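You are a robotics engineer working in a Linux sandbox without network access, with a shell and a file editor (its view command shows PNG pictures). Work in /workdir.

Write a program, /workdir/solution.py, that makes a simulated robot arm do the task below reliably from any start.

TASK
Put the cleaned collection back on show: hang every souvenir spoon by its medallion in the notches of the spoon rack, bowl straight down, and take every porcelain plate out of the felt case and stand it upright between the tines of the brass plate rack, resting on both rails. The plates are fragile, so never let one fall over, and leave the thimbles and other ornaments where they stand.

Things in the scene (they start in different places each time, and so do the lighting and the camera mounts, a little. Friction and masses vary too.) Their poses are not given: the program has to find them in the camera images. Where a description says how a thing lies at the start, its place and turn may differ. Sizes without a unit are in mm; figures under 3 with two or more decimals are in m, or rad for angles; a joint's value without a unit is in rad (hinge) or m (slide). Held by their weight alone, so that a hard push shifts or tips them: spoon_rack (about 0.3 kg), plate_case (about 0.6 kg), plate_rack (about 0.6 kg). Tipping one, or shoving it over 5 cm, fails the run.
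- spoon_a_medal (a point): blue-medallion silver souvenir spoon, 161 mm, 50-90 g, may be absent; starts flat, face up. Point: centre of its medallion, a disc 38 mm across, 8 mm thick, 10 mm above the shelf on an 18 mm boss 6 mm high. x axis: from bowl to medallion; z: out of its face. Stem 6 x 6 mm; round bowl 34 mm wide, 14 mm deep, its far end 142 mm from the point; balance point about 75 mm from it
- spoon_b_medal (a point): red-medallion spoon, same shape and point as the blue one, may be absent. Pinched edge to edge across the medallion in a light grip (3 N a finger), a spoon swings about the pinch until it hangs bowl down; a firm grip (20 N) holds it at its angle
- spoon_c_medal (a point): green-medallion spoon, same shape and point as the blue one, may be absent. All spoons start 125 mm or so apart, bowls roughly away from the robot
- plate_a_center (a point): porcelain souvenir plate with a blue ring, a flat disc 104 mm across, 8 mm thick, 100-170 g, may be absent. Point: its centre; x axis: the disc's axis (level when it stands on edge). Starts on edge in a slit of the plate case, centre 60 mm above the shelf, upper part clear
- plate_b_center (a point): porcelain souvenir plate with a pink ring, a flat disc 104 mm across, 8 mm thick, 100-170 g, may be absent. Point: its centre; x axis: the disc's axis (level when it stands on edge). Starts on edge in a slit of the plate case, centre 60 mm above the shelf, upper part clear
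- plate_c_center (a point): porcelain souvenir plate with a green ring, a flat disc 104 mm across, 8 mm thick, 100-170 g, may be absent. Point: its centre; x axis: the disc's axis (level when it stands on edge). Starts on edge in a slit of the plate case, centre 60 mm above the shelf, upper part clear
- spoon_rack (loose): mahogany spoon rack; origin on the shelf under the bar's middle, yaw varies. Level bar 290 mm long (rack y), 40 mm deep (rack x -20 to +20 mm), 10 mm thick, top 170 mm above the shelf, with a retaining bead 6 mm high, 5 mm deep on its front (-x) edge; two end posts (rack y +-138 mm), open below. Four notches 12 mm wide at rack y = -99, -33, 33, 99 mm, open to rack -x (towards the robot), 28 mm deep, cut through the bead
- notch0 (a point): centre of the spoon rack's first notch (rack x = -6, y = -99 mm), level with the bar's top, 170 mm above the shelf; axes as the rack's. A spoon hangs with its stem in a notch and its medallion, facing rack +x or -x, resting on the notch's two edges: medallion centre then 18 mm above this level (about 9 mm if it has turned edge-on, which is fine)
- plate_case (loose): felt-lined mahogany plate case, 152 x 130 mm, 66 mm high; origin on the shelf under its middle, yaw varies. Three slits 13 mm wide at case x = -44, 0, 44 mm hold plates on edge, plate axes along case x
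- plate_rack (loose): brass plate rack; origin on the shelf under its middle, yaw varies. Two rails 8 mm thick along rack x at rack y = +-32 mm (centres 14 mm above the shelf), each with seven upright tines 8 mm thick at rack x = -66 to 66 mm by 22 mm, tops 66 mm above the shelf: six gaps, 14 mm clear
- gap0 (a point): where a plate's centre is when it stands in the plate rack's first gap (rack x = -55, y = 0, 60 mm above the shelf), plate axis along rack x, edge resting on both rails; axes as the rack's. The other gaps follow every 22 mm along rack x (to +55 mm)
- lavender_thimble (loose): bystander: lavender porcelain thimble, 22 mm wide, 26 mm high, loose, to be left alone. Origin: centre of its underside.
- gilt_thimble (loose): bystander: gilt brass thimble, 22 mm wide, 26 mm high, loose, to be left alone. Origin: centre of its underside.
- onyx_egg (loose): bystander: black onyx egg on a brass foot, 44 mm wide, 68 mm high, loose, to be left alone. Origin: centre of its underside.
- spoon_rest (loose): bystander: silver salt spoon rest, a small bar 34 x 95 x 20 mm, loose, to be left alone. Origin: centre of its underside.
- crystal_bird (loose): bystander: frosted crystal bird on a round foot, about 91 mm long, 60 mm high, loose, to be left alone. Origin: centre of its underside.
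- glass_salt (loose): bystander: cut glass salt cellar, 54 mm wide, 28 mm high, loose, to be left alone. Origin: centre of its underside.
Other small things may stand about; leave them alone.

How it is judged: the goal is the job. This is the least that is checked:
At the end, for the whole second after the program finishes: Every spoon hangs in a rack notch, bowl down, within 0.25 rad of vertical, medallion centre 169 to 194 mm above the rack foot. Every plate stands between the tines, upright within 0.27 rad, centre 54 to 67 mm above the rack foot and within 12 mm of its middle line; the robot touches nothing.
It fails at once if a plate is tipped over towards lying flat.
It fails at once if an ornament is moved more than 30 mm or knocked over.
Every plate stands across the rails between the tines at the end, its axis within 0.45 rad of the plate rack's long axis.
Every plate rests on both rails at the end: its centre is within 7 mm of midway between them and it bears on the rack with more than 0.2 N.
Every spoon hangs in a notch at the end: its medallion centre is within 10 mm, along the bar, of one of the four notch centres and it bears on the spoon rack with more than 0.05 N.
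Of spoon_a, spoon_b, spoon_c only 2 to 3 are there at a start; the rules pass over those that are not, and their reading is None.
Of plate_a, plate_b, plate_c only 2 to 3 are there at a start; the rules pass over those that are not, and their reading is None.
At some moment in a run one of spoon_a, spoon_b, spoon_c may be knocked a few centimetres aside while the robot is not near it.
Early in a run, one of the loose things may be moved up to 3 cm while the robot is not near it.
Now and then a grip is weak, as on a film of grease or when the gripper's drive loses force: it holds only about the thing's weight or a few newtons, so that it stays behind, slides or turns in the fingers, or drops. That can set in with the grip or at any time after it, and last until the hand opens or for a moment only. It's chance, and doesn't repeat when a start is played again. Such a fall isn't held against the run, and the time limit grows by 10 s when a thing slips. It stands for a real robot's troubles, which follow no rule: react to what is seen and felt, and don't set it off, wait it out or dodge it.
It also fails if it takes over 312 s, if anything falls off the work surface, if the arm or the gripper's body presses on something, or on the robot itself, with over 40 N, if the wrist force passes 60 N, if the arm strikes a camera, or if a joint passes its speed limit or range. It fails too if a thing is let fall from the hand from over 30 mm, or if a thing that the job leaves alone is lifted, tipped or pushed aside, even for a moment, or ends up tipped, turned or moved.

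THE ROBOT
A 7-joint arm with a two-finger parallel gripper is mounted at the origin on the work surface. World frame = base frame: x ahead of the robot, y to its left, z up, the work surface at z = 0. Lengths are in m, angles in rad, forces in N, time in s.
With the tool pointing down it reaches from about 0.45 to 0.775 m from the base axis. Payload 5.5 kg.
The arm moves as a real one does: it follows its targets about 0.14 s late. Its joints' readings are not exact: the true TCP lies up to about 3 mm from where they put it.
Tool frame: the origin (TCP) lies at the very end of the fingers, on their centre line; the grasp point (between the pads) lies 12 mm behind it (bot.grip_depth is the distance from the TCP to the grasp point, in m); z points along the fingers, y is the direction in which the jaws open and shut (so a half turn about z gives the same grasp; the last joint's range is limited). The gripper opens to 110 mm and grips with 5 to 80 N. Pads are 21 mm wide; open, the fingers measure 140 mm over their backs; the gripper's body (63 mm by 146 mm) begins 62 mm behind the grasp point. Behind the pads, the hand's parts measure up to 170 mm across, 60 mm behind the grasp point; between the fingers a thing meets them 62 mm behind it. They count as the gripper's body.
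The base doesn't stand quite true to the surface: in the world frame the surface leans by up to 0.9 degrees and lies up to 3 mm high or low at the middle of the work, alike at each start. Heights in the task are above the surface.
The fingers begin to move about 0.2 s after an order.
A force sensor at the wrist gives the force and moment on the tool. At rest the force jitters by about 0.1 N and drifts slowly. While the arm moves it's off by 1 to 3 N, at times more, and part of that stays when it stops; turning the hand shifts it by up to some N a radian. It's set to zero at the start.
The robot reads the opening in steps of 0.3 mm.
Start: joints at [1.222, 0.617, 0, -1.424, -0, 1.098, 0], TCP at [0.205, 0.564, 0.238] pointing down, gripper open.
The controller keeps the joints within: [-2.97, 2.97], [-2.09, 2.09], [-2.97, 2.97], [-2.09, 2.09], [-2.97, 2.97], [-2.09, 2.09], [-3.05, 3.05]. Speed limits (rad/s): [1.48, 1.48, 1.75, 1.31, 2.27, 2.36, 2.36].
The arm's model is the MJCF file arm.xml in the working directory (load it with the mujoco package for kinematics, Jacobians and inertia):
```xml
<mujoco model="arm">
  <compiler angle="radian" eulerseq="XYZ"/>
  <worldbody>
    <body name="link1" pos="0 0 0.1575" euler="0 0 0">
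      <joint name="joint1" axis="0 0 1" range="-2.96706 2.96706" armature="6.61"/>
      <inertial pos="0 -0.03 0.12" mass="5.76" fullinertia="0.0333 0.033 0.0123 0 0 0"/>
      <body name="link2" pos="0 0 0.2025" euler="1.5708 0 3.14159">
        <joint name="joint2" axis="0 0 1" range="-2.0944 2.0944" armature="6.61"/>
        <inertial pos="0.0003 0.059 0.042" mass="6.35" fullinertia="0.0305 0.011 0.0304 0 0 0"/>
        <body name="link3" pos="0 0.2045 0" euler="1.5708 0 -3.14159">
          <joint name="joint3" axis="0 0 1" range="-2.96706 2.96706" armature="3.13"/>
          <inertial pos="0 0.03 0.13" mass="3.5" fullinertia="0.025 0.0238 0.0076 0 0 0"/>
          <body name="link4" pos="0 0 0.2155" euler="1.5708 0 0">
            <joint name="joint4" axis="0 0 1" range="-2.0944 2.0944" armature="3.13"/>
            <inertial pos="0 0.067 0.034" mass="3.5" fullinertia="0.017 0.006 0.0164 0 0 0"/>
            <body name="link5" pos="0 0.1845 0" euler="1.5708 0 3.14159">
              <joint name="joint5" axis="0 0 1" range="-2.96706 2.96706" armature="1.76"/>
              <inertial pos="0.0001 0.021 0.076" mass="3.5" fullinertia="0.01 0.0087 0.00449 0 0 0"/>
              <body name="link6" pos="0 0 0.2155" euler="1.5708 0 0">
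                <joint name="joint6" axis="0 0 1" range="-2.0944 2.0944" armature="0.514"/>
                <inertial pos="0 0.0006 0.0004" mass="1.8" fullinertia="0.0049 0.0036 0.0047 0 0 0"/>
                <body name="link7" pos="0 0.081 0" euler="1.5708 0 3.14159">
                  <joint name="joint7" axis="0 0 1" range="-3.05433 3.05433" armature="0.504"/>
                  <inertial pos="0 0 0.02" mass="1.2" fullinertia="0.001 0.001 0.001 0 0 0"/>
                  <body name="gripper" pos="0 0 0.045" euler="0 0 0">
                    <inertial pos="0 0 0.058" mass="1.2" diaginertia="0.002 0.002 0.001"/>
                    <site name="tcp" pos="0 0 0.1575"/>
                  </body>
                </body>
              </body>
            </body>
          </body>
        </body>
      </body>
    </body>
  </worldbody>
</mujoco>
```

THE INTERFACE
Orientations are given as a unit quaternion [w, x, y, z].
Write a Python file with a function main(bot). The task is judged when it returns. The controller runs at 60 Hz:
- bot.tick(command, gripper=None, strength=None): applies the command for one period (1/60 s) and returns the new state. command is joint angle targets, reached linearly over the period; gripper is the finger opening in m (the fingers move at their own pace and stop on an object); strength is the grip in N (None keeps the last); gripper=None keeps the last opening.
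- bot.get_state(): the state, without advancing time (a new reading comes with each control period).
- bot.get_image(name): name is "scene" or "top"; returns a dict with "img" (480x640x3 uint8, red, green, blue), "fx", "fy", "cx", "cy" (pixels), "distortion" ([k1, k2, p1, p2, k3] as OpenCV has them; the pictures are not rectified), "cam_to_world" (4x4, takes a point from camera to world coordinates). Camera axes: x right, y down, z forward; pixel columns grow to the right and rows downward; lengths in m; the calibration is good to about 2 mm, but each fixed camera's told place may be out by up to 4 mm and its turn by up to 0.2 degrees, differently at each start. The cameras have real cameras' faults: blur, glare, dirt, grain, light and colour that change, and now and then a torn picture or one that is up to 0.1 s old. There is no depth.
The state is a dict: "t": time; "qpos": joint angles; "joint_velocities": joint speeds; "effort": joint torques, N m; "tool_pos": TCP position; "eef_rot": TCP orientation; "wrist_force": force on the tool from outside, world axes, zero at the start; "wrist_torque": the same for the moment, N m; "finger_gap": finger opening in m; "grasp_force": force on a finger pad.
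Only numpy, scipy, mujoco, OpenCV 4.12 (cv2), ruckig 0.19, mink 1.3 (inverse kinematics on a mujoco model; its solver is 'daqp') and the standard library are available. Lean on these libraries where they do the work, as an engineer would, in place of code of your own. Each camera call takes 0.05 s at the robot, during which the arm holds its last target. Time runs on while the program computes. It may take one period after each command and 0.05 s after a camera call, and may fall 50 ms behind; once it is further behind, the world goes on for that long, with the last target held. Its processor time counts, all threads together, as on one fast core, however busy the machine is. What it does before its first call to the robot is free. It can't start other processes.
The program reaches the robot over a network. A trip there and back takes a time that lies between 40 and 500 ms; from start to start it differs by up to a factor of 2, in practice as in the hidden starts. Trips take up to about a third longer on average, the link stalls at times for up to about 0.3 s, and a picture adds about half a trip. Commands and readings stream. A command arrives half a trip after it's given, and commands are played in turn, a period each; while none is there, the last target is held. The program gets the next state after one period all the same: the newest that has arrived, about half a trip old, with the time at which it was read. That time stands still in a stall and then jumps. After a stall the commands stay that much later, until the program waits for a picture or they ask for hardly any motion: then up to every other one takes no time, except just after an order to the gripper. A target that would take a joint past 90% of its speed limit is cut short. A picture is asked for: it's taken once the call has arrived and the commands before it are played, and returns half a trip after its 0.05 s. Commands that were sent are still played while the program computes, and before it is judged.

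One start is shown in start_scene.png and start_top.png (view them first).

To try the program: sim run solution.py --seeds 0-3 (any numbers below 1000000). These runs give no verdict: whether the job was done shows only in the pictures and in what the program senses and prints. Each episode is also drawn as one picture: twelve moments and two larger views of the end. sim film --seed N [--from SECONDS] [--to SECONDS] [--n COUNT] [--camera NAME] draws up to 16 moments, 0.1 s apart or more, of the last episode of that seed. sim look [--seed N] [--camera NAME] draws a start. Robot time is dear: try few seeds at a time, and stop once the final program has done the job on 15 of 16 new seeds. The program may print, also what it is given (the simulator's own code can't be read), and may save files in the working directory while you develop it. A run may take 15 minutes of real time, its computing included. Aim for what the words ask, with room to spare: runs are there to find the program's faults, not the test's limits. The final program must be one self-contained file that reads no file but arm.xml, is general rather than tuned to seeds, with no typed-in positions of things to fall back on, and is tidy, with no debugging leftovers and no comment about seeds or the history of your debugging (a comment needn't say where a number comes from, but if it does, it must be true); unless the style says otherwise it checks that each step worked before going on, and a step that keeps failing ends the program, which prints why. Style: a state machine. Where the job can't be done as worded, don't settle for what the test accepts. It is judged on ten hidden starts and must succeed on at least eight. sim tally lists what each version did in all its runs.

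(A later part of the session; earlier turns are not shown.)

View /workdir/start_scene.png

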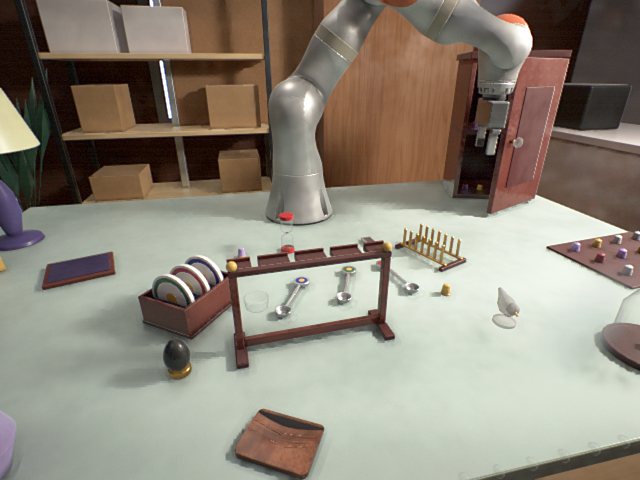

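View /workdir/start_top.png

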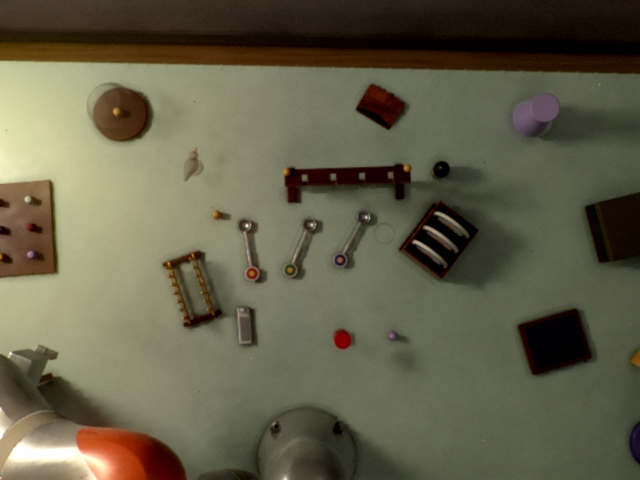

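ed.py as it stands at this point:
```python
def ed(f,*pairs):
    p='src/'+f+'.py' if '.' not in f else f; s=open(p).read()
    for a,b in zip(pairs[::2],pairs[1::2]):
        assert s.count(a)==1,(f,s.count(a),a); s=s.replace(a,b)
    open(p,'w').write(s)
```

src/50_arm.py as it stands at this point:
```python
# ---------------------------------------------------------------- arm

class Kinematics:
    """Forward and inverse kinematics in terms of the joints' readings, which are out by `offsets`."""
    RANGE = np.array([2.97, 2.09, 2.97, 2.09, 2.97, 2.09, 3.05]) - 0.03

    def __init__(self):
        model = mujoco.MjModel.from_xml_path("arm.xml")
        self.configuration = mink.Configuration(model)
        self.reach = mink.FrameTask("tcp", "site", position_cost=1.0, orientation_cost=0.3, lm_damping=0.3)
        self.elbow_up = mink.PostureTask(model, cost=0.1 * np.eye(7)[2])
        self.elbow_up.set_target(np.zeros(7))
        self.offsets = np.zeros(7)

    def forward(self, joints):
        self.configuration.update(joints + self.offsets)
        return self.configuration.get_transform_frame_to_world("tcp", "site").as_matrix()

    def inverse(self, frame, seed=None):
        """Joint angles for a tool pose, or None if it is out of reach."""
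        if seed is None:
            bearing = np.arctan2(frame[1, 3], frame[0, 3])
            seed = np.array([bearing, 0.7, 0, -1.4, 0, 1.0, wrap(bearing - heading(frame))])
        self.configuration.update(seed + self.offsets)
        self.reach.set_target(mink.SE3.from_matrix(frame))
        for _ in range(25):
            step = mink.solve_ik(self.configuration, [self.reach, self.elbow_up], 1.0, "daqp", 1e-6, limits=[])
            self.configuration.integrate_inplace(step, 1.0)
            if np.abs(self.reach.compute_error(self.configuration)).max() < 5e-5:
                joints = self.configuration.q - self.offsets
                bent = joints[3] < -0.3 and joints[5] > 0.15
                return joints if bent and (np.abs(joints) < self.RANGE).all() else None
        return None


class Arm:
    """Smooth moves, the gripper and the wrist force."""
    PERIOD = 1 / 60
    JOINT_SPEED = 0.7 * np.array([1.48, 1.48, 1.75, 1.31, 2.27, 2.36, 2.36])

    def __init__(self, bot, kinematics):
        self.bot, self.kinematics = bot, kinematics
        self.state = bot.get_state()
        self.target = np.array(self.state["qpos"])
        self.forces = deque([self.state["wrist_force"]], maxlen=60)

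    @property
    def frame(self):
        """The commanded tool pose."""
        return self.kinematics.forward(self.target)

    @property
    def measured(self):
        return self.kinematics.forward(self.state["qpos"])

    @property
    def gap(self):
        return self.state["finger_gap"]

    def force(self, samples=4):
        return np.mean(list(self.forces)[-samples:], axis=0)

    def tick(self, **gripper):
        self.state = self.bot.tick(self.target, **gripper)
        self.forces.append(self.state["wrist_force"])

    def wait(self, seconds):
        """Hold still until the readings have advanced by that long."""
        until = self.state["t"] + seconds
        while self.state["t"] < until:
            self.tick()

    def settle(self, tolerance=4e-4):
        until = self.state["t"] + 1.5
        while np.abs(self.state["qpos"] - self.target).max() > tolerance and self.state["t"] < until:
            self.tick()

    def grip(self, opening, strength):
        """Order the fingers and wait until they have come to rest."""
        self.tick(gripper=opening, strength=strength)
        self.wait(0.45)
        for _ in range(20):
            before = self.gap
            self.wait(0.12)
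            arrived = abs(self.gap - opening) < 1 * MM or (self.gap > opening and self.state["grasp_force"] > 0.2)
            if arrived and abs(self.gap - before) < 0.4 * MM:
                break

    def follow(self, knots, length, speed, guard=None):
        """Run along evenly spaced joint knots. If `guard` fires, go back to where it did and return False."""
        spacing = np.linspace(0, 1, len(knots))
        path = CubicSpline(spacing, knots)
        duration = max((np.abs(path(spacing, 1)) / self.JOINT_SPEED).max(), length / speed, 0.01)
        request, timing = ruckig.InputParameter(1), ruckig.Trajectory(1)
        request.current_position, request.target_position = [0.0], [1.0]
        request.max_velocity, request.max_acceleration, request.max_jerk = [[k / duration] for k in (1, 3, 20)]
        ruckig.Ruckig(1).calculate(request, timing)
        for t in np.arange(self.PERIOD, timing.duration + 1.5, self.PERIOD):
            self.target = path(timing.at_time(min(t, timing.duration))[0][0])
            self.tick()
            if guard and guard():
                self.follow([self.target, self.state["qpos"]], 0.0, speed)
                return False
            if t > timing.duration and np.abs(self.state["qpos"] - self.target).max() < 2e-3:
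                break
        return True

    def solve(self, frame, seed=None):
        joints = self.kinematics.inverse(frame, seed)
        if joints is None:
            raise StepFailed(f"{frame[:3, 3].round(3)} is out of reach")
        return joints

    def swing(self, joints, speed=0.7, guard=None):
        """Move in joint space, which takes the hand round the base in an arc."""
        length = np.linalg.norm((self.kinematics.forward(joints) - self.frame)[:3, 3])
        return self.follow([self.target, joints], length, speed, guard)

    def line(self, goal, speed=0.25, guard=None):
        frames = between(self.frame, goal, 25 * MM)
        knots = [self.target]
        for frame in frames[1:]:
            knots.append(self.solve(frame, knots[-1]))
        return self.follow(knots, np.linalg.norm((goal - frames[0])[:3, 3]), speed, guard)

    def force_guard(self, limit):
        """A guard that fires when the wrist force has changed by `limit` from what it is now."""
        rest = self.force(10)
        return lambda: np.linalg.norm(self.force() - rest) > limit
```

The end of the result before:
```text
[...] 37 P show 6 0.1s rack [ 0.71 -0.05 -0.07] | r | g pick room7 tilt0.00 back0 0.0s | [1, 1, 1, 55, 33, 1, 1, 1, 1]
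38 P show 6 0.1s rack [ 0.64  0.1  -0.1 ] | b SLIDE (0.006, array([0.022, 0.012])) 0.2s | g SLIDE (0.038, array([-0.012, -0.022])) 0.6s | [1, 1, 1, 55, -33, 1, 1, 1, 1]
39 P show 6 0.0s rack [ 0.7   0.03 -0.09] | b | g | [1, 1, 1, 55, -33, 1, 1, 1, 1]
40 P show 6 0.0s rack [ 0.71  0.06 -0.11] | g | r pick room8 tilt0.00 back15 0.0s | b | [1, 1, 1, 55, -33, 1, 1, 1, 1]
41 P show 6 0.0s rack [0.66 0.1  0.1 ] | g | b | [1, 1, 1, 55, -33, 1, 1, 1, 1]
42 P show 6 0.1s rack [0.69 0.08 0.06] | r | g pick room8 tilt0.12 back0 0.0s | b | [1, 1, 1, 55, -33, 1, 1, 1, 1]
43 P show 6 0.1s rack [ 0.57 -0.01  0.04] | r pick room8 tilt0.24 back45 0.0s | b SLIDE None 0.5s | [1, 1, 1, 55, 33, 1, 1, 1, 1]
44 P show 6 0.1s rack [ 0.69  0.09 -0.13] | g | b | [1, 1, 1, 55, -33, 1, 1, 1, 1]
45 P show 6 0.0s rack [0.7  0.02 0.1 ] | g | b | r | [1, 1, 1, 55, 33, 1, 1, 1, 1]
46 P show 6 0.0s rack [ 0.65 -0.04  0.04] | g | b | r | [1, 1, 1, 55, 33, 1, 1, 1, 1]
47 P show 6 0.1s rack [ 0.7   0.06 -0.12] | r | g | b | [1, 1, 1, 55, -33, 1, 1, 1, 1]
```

```bash
cd /workdir; cat > e3.txt <<'E'
import pickle,time
def main(bot):
    np.set_printoptions(linewidth=200,suppress=True,precision=2)
    k=Kinematics(); a=Arm(bot,k); out=[]; C={}; sc=Scene(); P=Planner(sc,k); home=a.target.copy()
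    def look(n,b=None):
        s=[bot.get_image(n) for _ in range(3)]; out.append((n,a.state,s))
        if n not in C: C[n]=Camera(s[0])
        return View(C[n],[x['img'] for x in s],b)
    V=[look('top'),look('scene')]
    for n in FIXTURES: sc.find_fixture(n,V[:1])
    sc.find_cased_plates(V[0]); a.tick(gripper=.05);H=[]
    for f in P.showing_poses(V[1]):
        a.swing(a.solve(at_height(f,.24)));a.line(f);a.settle()
        g=Sighting(look('scene',V[1]),fingers_model(a.gap),a.measured,placed(KNUCKLES,f));print(f[:3,3],g.quality)
        if g.quality>.6:H.append((a.state['qpos'],g))
        a.line(at_height(f,.24))
    cams=list(C.values());adjust(cams,k,H,[])
    for i in range(2):
        th=[(sc.places[n],[g for g in(Sighting(v,sc.model(n),sc.frame(n),sc.standing(n) if n!='spoon rack' else ()) for v in V) if g.quality>.35]) for n in FIXTURES]
        sc.shelf=adjust(cams,k,H,th);print('shelf',sc.shelf[2]*1e3,k.offsets*1e3,a.state['t'])
    for n in FIXTURES: sc.find_fixture(n,V)
    sc.find_spoons(V,set());sc.find_clutter(V);O=Obstacles(sc)
    a.tick(gripper=0)
    for p in((.38,.45),(.72,.42),(.43,.02),(.64,-.42),(.35,-.3)):
        f=tool(to_world(sc.shelf,(*p,0)),np.arctan2(p[1],p[0]))
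        if O.room(along(f,at_height(f,.24)),hand_blocks(0))<.025: continue
        a.swing(a.solve(at_height(f,.24)));a.line(shifted(f,z=.007));a.wait(.4);g=a.force_guard(3);L=[]
        def gg(): L.append((to_local(sc.shelf,a.measured[:3,3])[2]*1e3,a.state['wrist_force'][2]));return g()
        a.line(shifted(f,z=-.005),.005,gg);print(p,np.array(L[-12::2]).T,np.max([x[2] for x in a.forces]))
        a.line(at_height(f,.24))
    s=sc.spoons[0];g=P.spoon_pick(s,.004);a.tick(gripper=g.opening)
    a.swing(a.solve(g.approach[0]));a.line(g.approach[1]);a.line(g.approach[2],.03);a.wait(.5);print(a.force(15))
    a.grip(0,5);print(a.gap,a.state['grasp_force'],a.force(10));look('scene')
    a.line(g.onward[1],.1);a.wait(1);print(a.gap,a.state['grasp_force'],a.force(15));look('scene')
    p=(.56,-.1,.25)
    for yaw,tilt in((1.2,0),(0,0),(0,.35),(0,0),(1.2,0),(.7,0)):
        a.swing(a.solve(tool(p,yaw,tilt)));a.wait(.7);look('scene');print(a.gap,a.state['grasp_force'],a.force(15),a.state['wrist_torque'])
    pickle.dump(out,open('data/e3.pkl','wb'))
E
cat src/*.py e3.txt > exp3.py; sim run exp3.py --seeds 2;python -c "
import pickle,cv2,numpy as np
o=pickle.load(open('data/e3.pkl','rb'))[-8:]
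a=[cv2.resize(x[2][0]['img'][140:320,250:370],None,fx=4,fy=4,interpolation=cv2.INTER_CUBIC) for x in o]
cv2.imwrite('pics/b.png',np.vstack([np.hstack(a[:4]),np.hstack(a[4:])])[...,::-1])"
```

View /workdir/pics/b.png

```text
seed 2: stopped at 33.75 s: the program stopped with an error, or used up its computing time (33.75 s, 4.8 s of it while the program computed)
  peaks (forces smoothed over 0.04 s; joint_speed as a share of its limit): {'wrist_N': 4.83, 'joint_speed': 0.7}
  printed:
    Traceback (most recent call last):
      File "/workdir/exp3.py", line 1052, in main
        a.swing(a.solve(at_height(f,.24)));a.line(shifted(f,z=.007));a.wait(.4);g=a.force_guard(3);L=[]
                ~~~~~~~^^^^^^^^^^^^^^^^^^
      File "/workdir/exp3.py", line 770, in solve
        raise StepFailed(f"{frame[:3, 3].round(3)} is out of reach")
    program.StepFailed: [0.72 0.42 0.24] is out of reach
    [0.64 0.42 0.11] 0.9273227855628947
    [ 0.76 -0.02  0.24] 0.9499757212211133
    [ 0.56 -0.01  0.17] 0.9425102585274233
    [ 0.44 -0.35  0.11] 0.9202217560516753
    [ 0.5  -0.1   0.11] 0.9596785242280058
    [0.5  0.43 0.11] 0.903184805515518
    shelf [ -2.4    5.97 999.98   2.26] [-0.96 -0.76 -0.56  0.84 -0.34 -0.27  0.  ] 30.1167
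    shelf [ -2.38   6.48 999.98   2.08] [-0.92 -0.76 -0.54  0.85 -0.33 -0.27 -0.  ] 30.1167
seed 2 drawn, picture: /workdir/pics/film_55_2.png
1 run
Traceback (most recent call last):
  File "<string>", line 3, in <module>
    o=pickle.load(open('data/e3.pkl','rb'))[-8:]
                  ~~~~^^^^^^^^^^^^^^^^^^^^
FileNotFoundError: [Errno 2] No such file or directory: 'data/e3.pkl'
```

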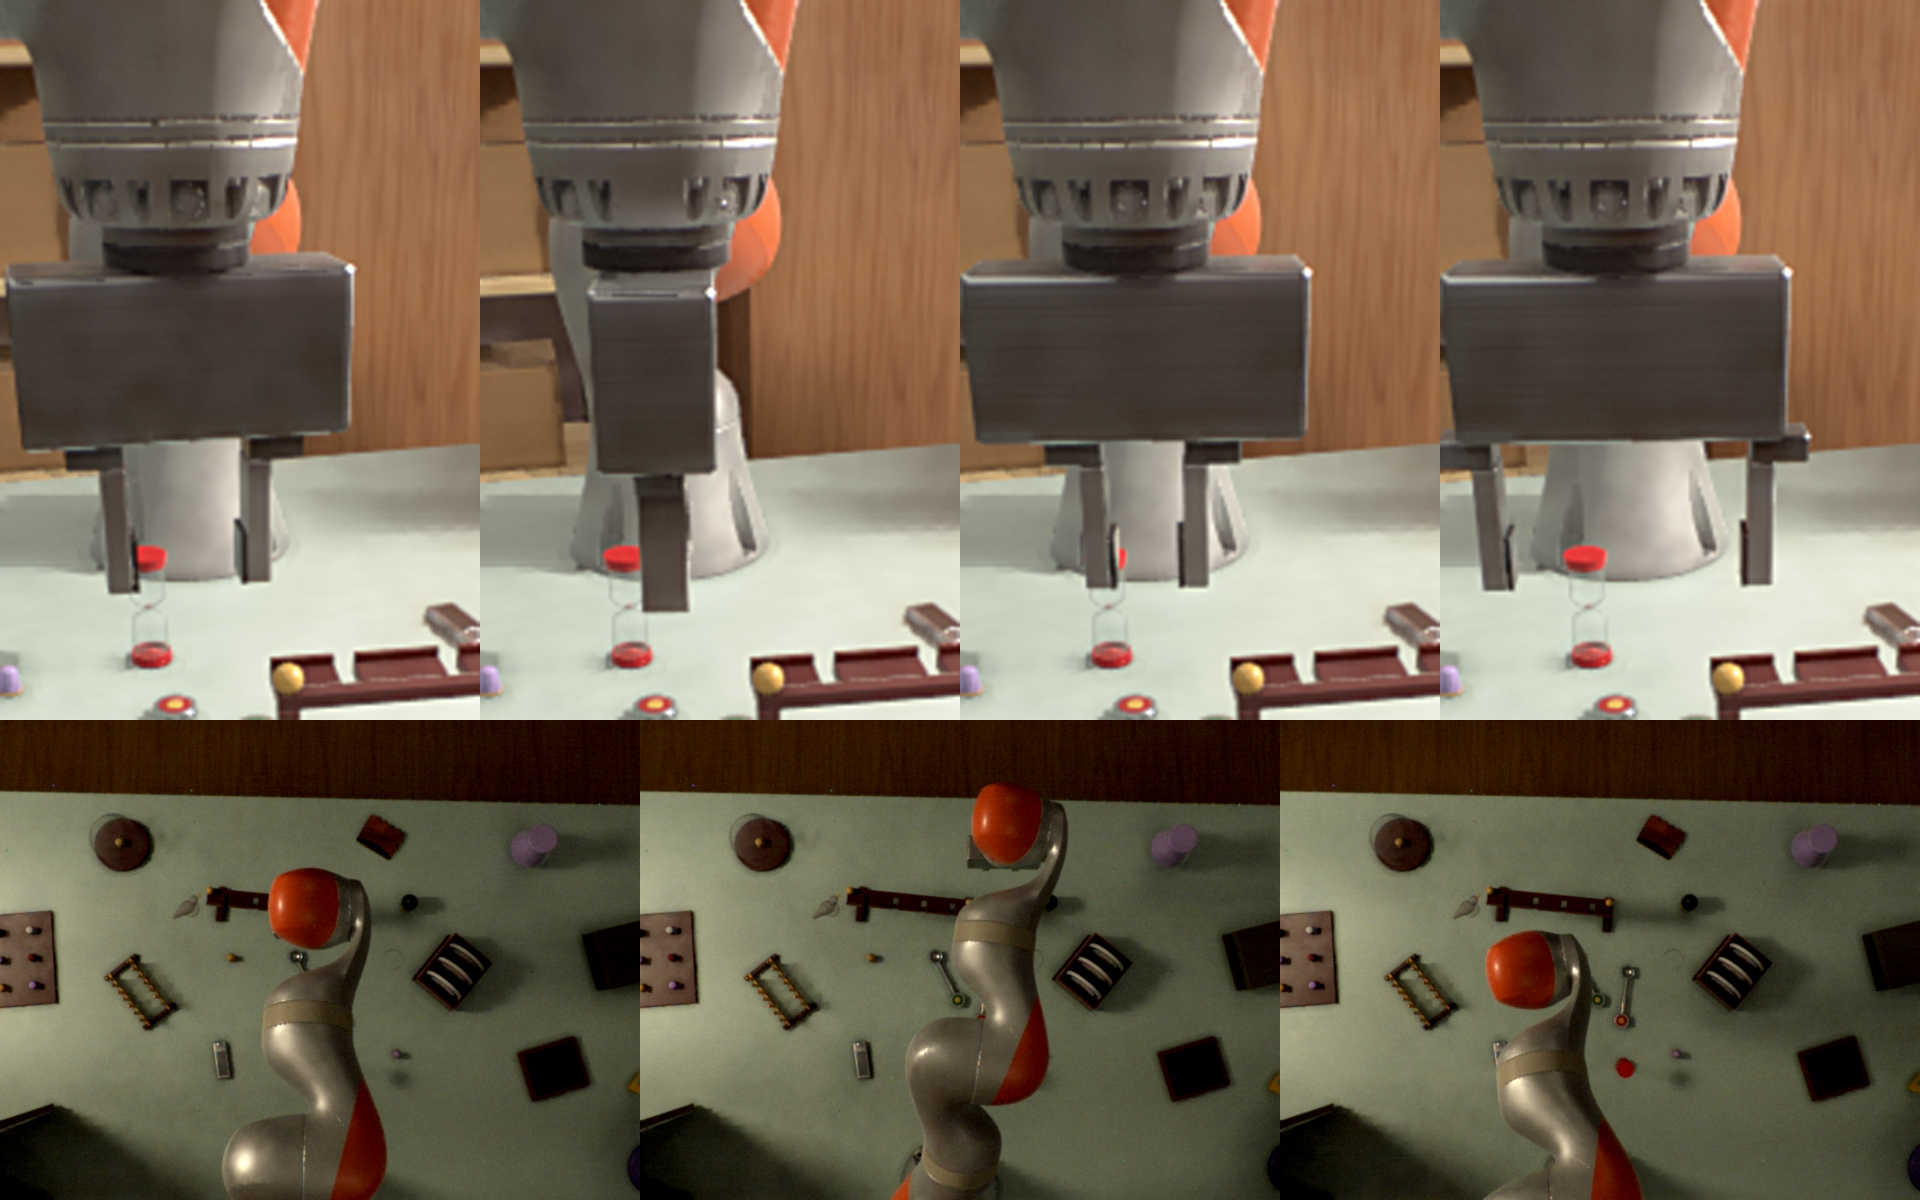

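```bash
cd /workdir; sed -i 's/(.38,.45),(.72,.42)/(.33,.42),(.64,.42)/' e3.txt
cat src/*.py e3.txt > exp3.py; sim run exp3.py --seeds 2;python -c "
import pickle,cv2,numpy as np
o=pickle.load(open('data/e3.pkl','rb'))[-8:]
a=[cv2.resize(x[2][0]['img'][140:320,250:370],None,fx=4,fy=4,interpolation=cv2.INTER_CUBIC) for x in o]
cv2.imwrite('pics/b.png',np.vstack([np.hstack(a[:4]),np.hstack(a[4:])])[...,::-1])"
```

View /workdir/pics/b.png

```text
seed 2: stopped at 39.59 s: the force at the wrist passed 60 N (39.59 s, 3.96 s of it while the program computed)
  peaks (forces smoothed over 0.04 s; joint_speed as a share of its limit): {'wrist_N': 61.52, 'joint_speed': 0.7}
  printed:
    [0.64 0.42 0.11] 0.9258932320932192
    [ 0.76 -0.02  0.24] 0.9493321678475735
    [ 0.56 -0.01  0.17] 0.9443828603427916
    [ 0.44 -0.35  0.11] 0.9220177916250786
    [ 0.5  -0.1   0.11] 0.9597579375483548
    [0.5  0.43 0.11] 0.9050826874111598
    shelf [ -2.16   5.98 999.98   1.89] [-1.01 -0.63 -0.5   0.79 -0.34 -0.25 -0.  ] 30.1833
    shelf [ -2.65   6.47 999.98   2.17] [-0.96 -0.65 -0.48  0.8  -0.33 -0.26  0.  ] 30.1833
seed 2 drawn, picture: /workdir/pics/film_56_2.png
1 run
Traceback (most recent call last):
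  File "<string>", line 3, in <module>
    o=pickle.load(open('data/e3.pkl','rb'))[-8:]
                  ~~~~^^^^^^^^^^^^^^^^^^^^
FileNotFoundError: [Errno 2] No such file or directory: 'data/e3.pkl'
```

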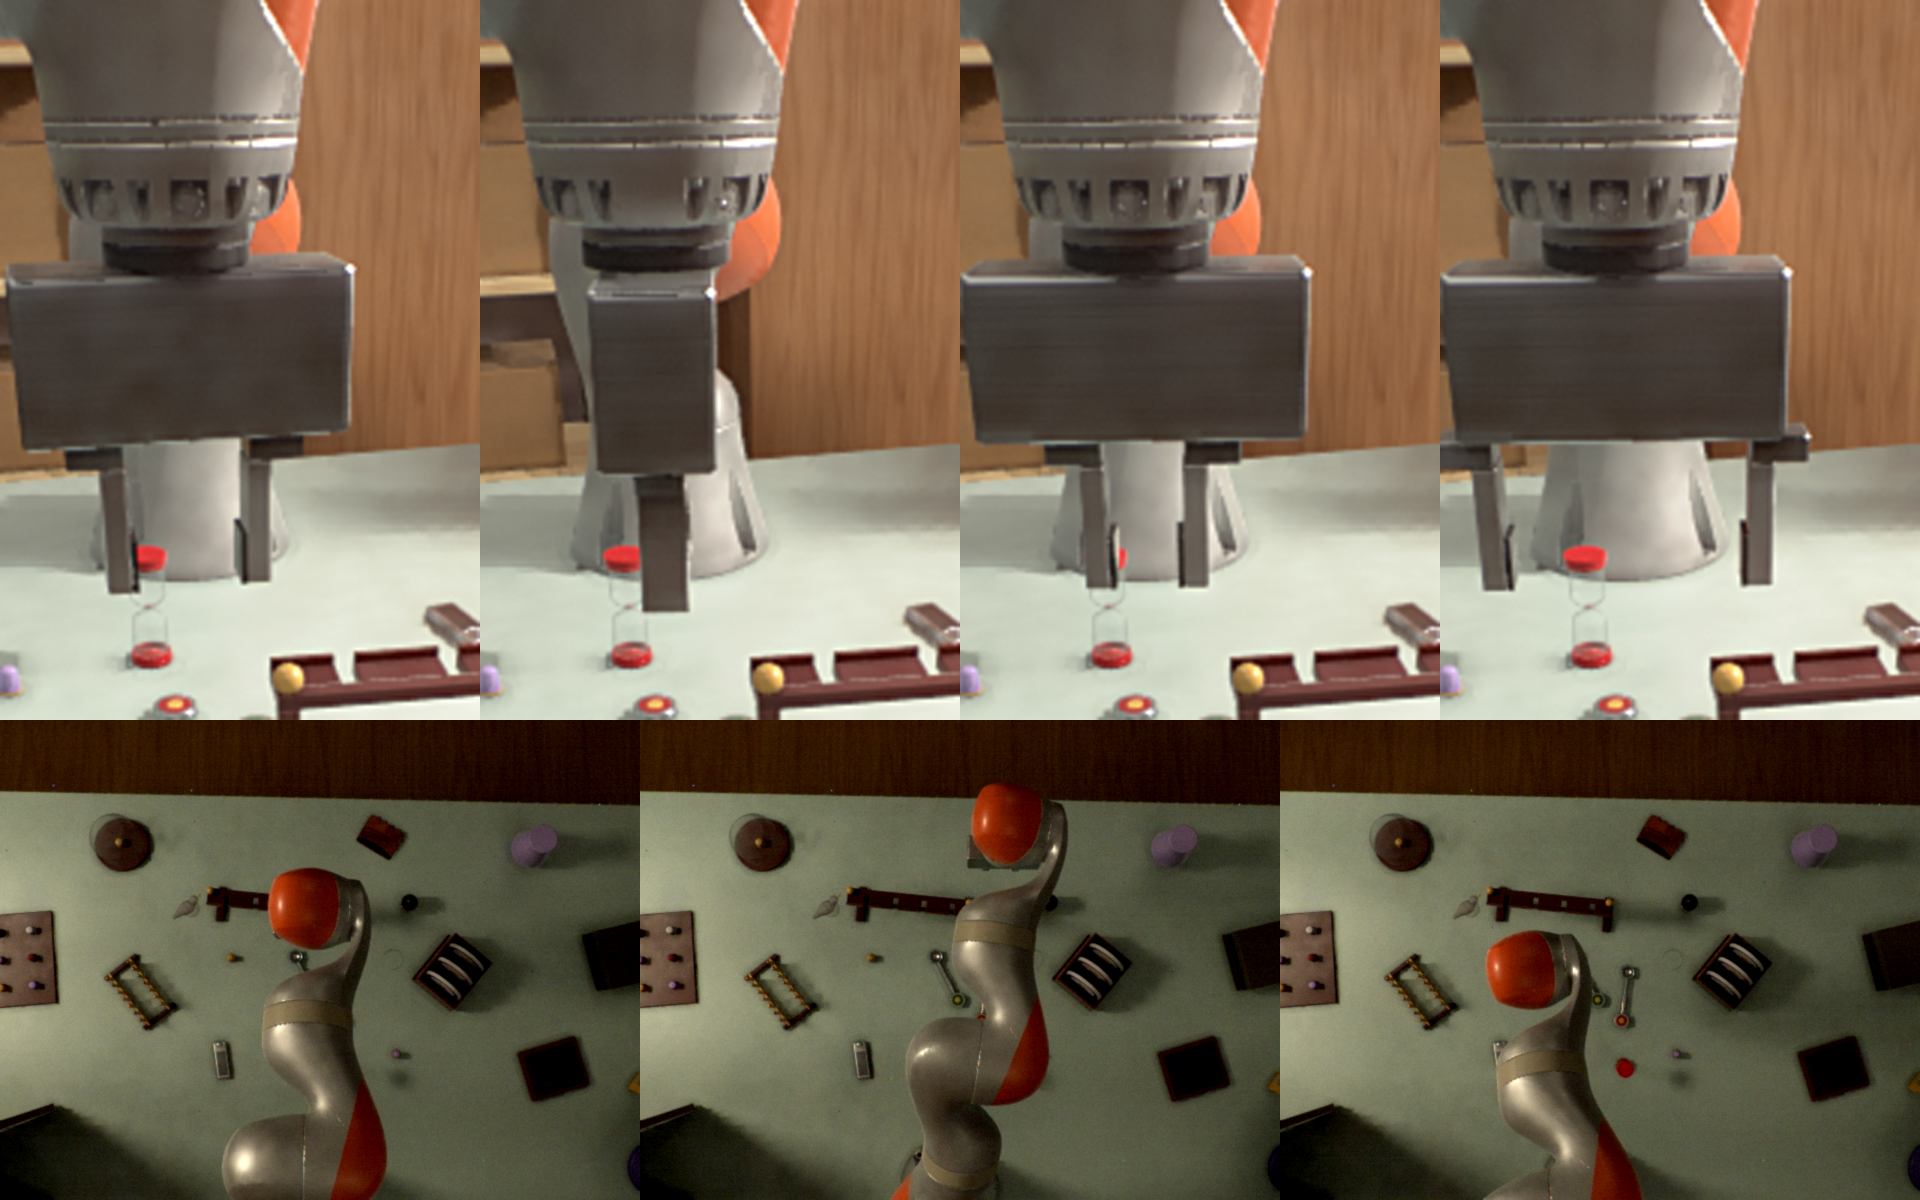

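```bash
cd /workdir; python - <<'E'
from ed import ed
ed('50_arm','''        for t in np.arange(self.PERIOD, timing.duration + 1.5, self.PERIOD):
''','''        for t in np.arange(self.PERIOD, timing.duration + 1.5, self.PERIOD):
''','''                self.follow([self.target, self.state["qpos"]], 0.0, speed)
''','''                self.recoil(knots[0])
''','''    def solve(self''','''    def recoil(self, towards):
        """Drop back at once to 1 mm short of where the arm is; it is too stiff to slow down in contact."""
        here = self.state["qpos"]
        travelled = np.linalg.norm((self.kinematics.forward(towards) - self.measured)[:3, 3])
        goal = here + (towards - here) * MM / max(travelled, MM)
        ticks = int((np.abs(goal - self.target) / (0.7 * self.JOINT_SPEED * self.PERIOD)).max()) + 1
        for self.target in np.linspace(self.target, goal, ticks + 1)[1:]:
            self.tick()
        self.wait(0.3)

    def solve(self''','go back to where it did and return False','recoil and return False',
'.max() < 2e-3:','.max() < (4e-4 if guard else 4e-3):')
ed('e3.txt','z=-.005),.005,gg','z=-.005),.0015,gg','z=.007','z=.005')
E
rm pics/b.png; cat src/*.py e3.txt > exp3.py; sim run exp3.py --seeds 2;python -c "
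import pickle,cv2,numpy as np
o=pickle.load(open('data/e3.pkl','rb'))[-8:]
a=[cv2.resize(x[2][0]['img'][140:320,250:370],None,fx=4,fy=4,interpolation=cv2.INTER_CUBIC) for x in o]
cv2.imwrite('pics/b.png',np.vstack([np.hstack(a[:4]),np.hstack(a[4:])])[...,::-1])"
```

View /workdir/pics/b.png

```text
seed 2: ran (71.08 s, 4.3 s of it while the program computed)
  peaks (forces smoothed over 0.04 s; joint_speed as a share of its limit): {'wrist_N': 15.07, 'joint_speed': 0.7}
  printed:
    [0.64 0.42 0.11] 0.9276295132479387
    [ 0.76 -0.02  0.24] 0.9502597339310158
    [ 0.56 -0.01  0.17] 0.9450834004664126
    [ 0.44 -0.35  0.11] 0.920669503914483
    [ 0.5  -0.1   0.11] 0.9601454806831959
    [0.5  0.43 0.11] 0.9060751196097006
    shelf [ -2.05   6.17 999.98   1.7 ] [-1.03 -0.6  -0.49  0.78 -0.34 -0.25 -0.  ] 29.5417
    shelf [ -2.23   6.56 999.98   1.88] [-0.97 -0.61 -0.47  0.78 -0.33 -0.24  0.  ] 29.5417
    (0.35, -0.3) [[-0.02 -0.07 -0.11 -0.16 -0.21 -0.26]
     [-0.02 -0.08  0.06 -0.16  0.78  4.12]] 16.98181878302491
    [-0.55 -0.62  0.05]
    0.03782 5.000050440430641 [-0.4  -0.68  0.05]
    0.03782 4.999988302588463 [-0.5  -0.36 -0.88]
    0.03782 5.000015571713448 [-0.22 -0.01 -0.77] [ 0.01 -0.   -0.  ]
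    0.03782 4.99998964369297 [-1.16 -0.37 -0.71] [0.01 0.   0.01]
    0.03782 5.00001423060894 [-1.15 -0.56 -0.97] [0.01 0.56 0.02]
    0.03782 4.999992549419403 [-0.96 -0.37 -1.04] [ 0.02 -0.02  0.02]
    0.03782 4.9999891966581345 [-0.04  0.12 -1.14] [ 0.01 -0.01  0.01]
    0.03782 4.999935999512672 [-0.27 -0.34 -1.  ] [ 0.01 -0.01  0.  ]
seed 2 drawn, picture: /workdir/pics/film_57_2.png
1 run
```

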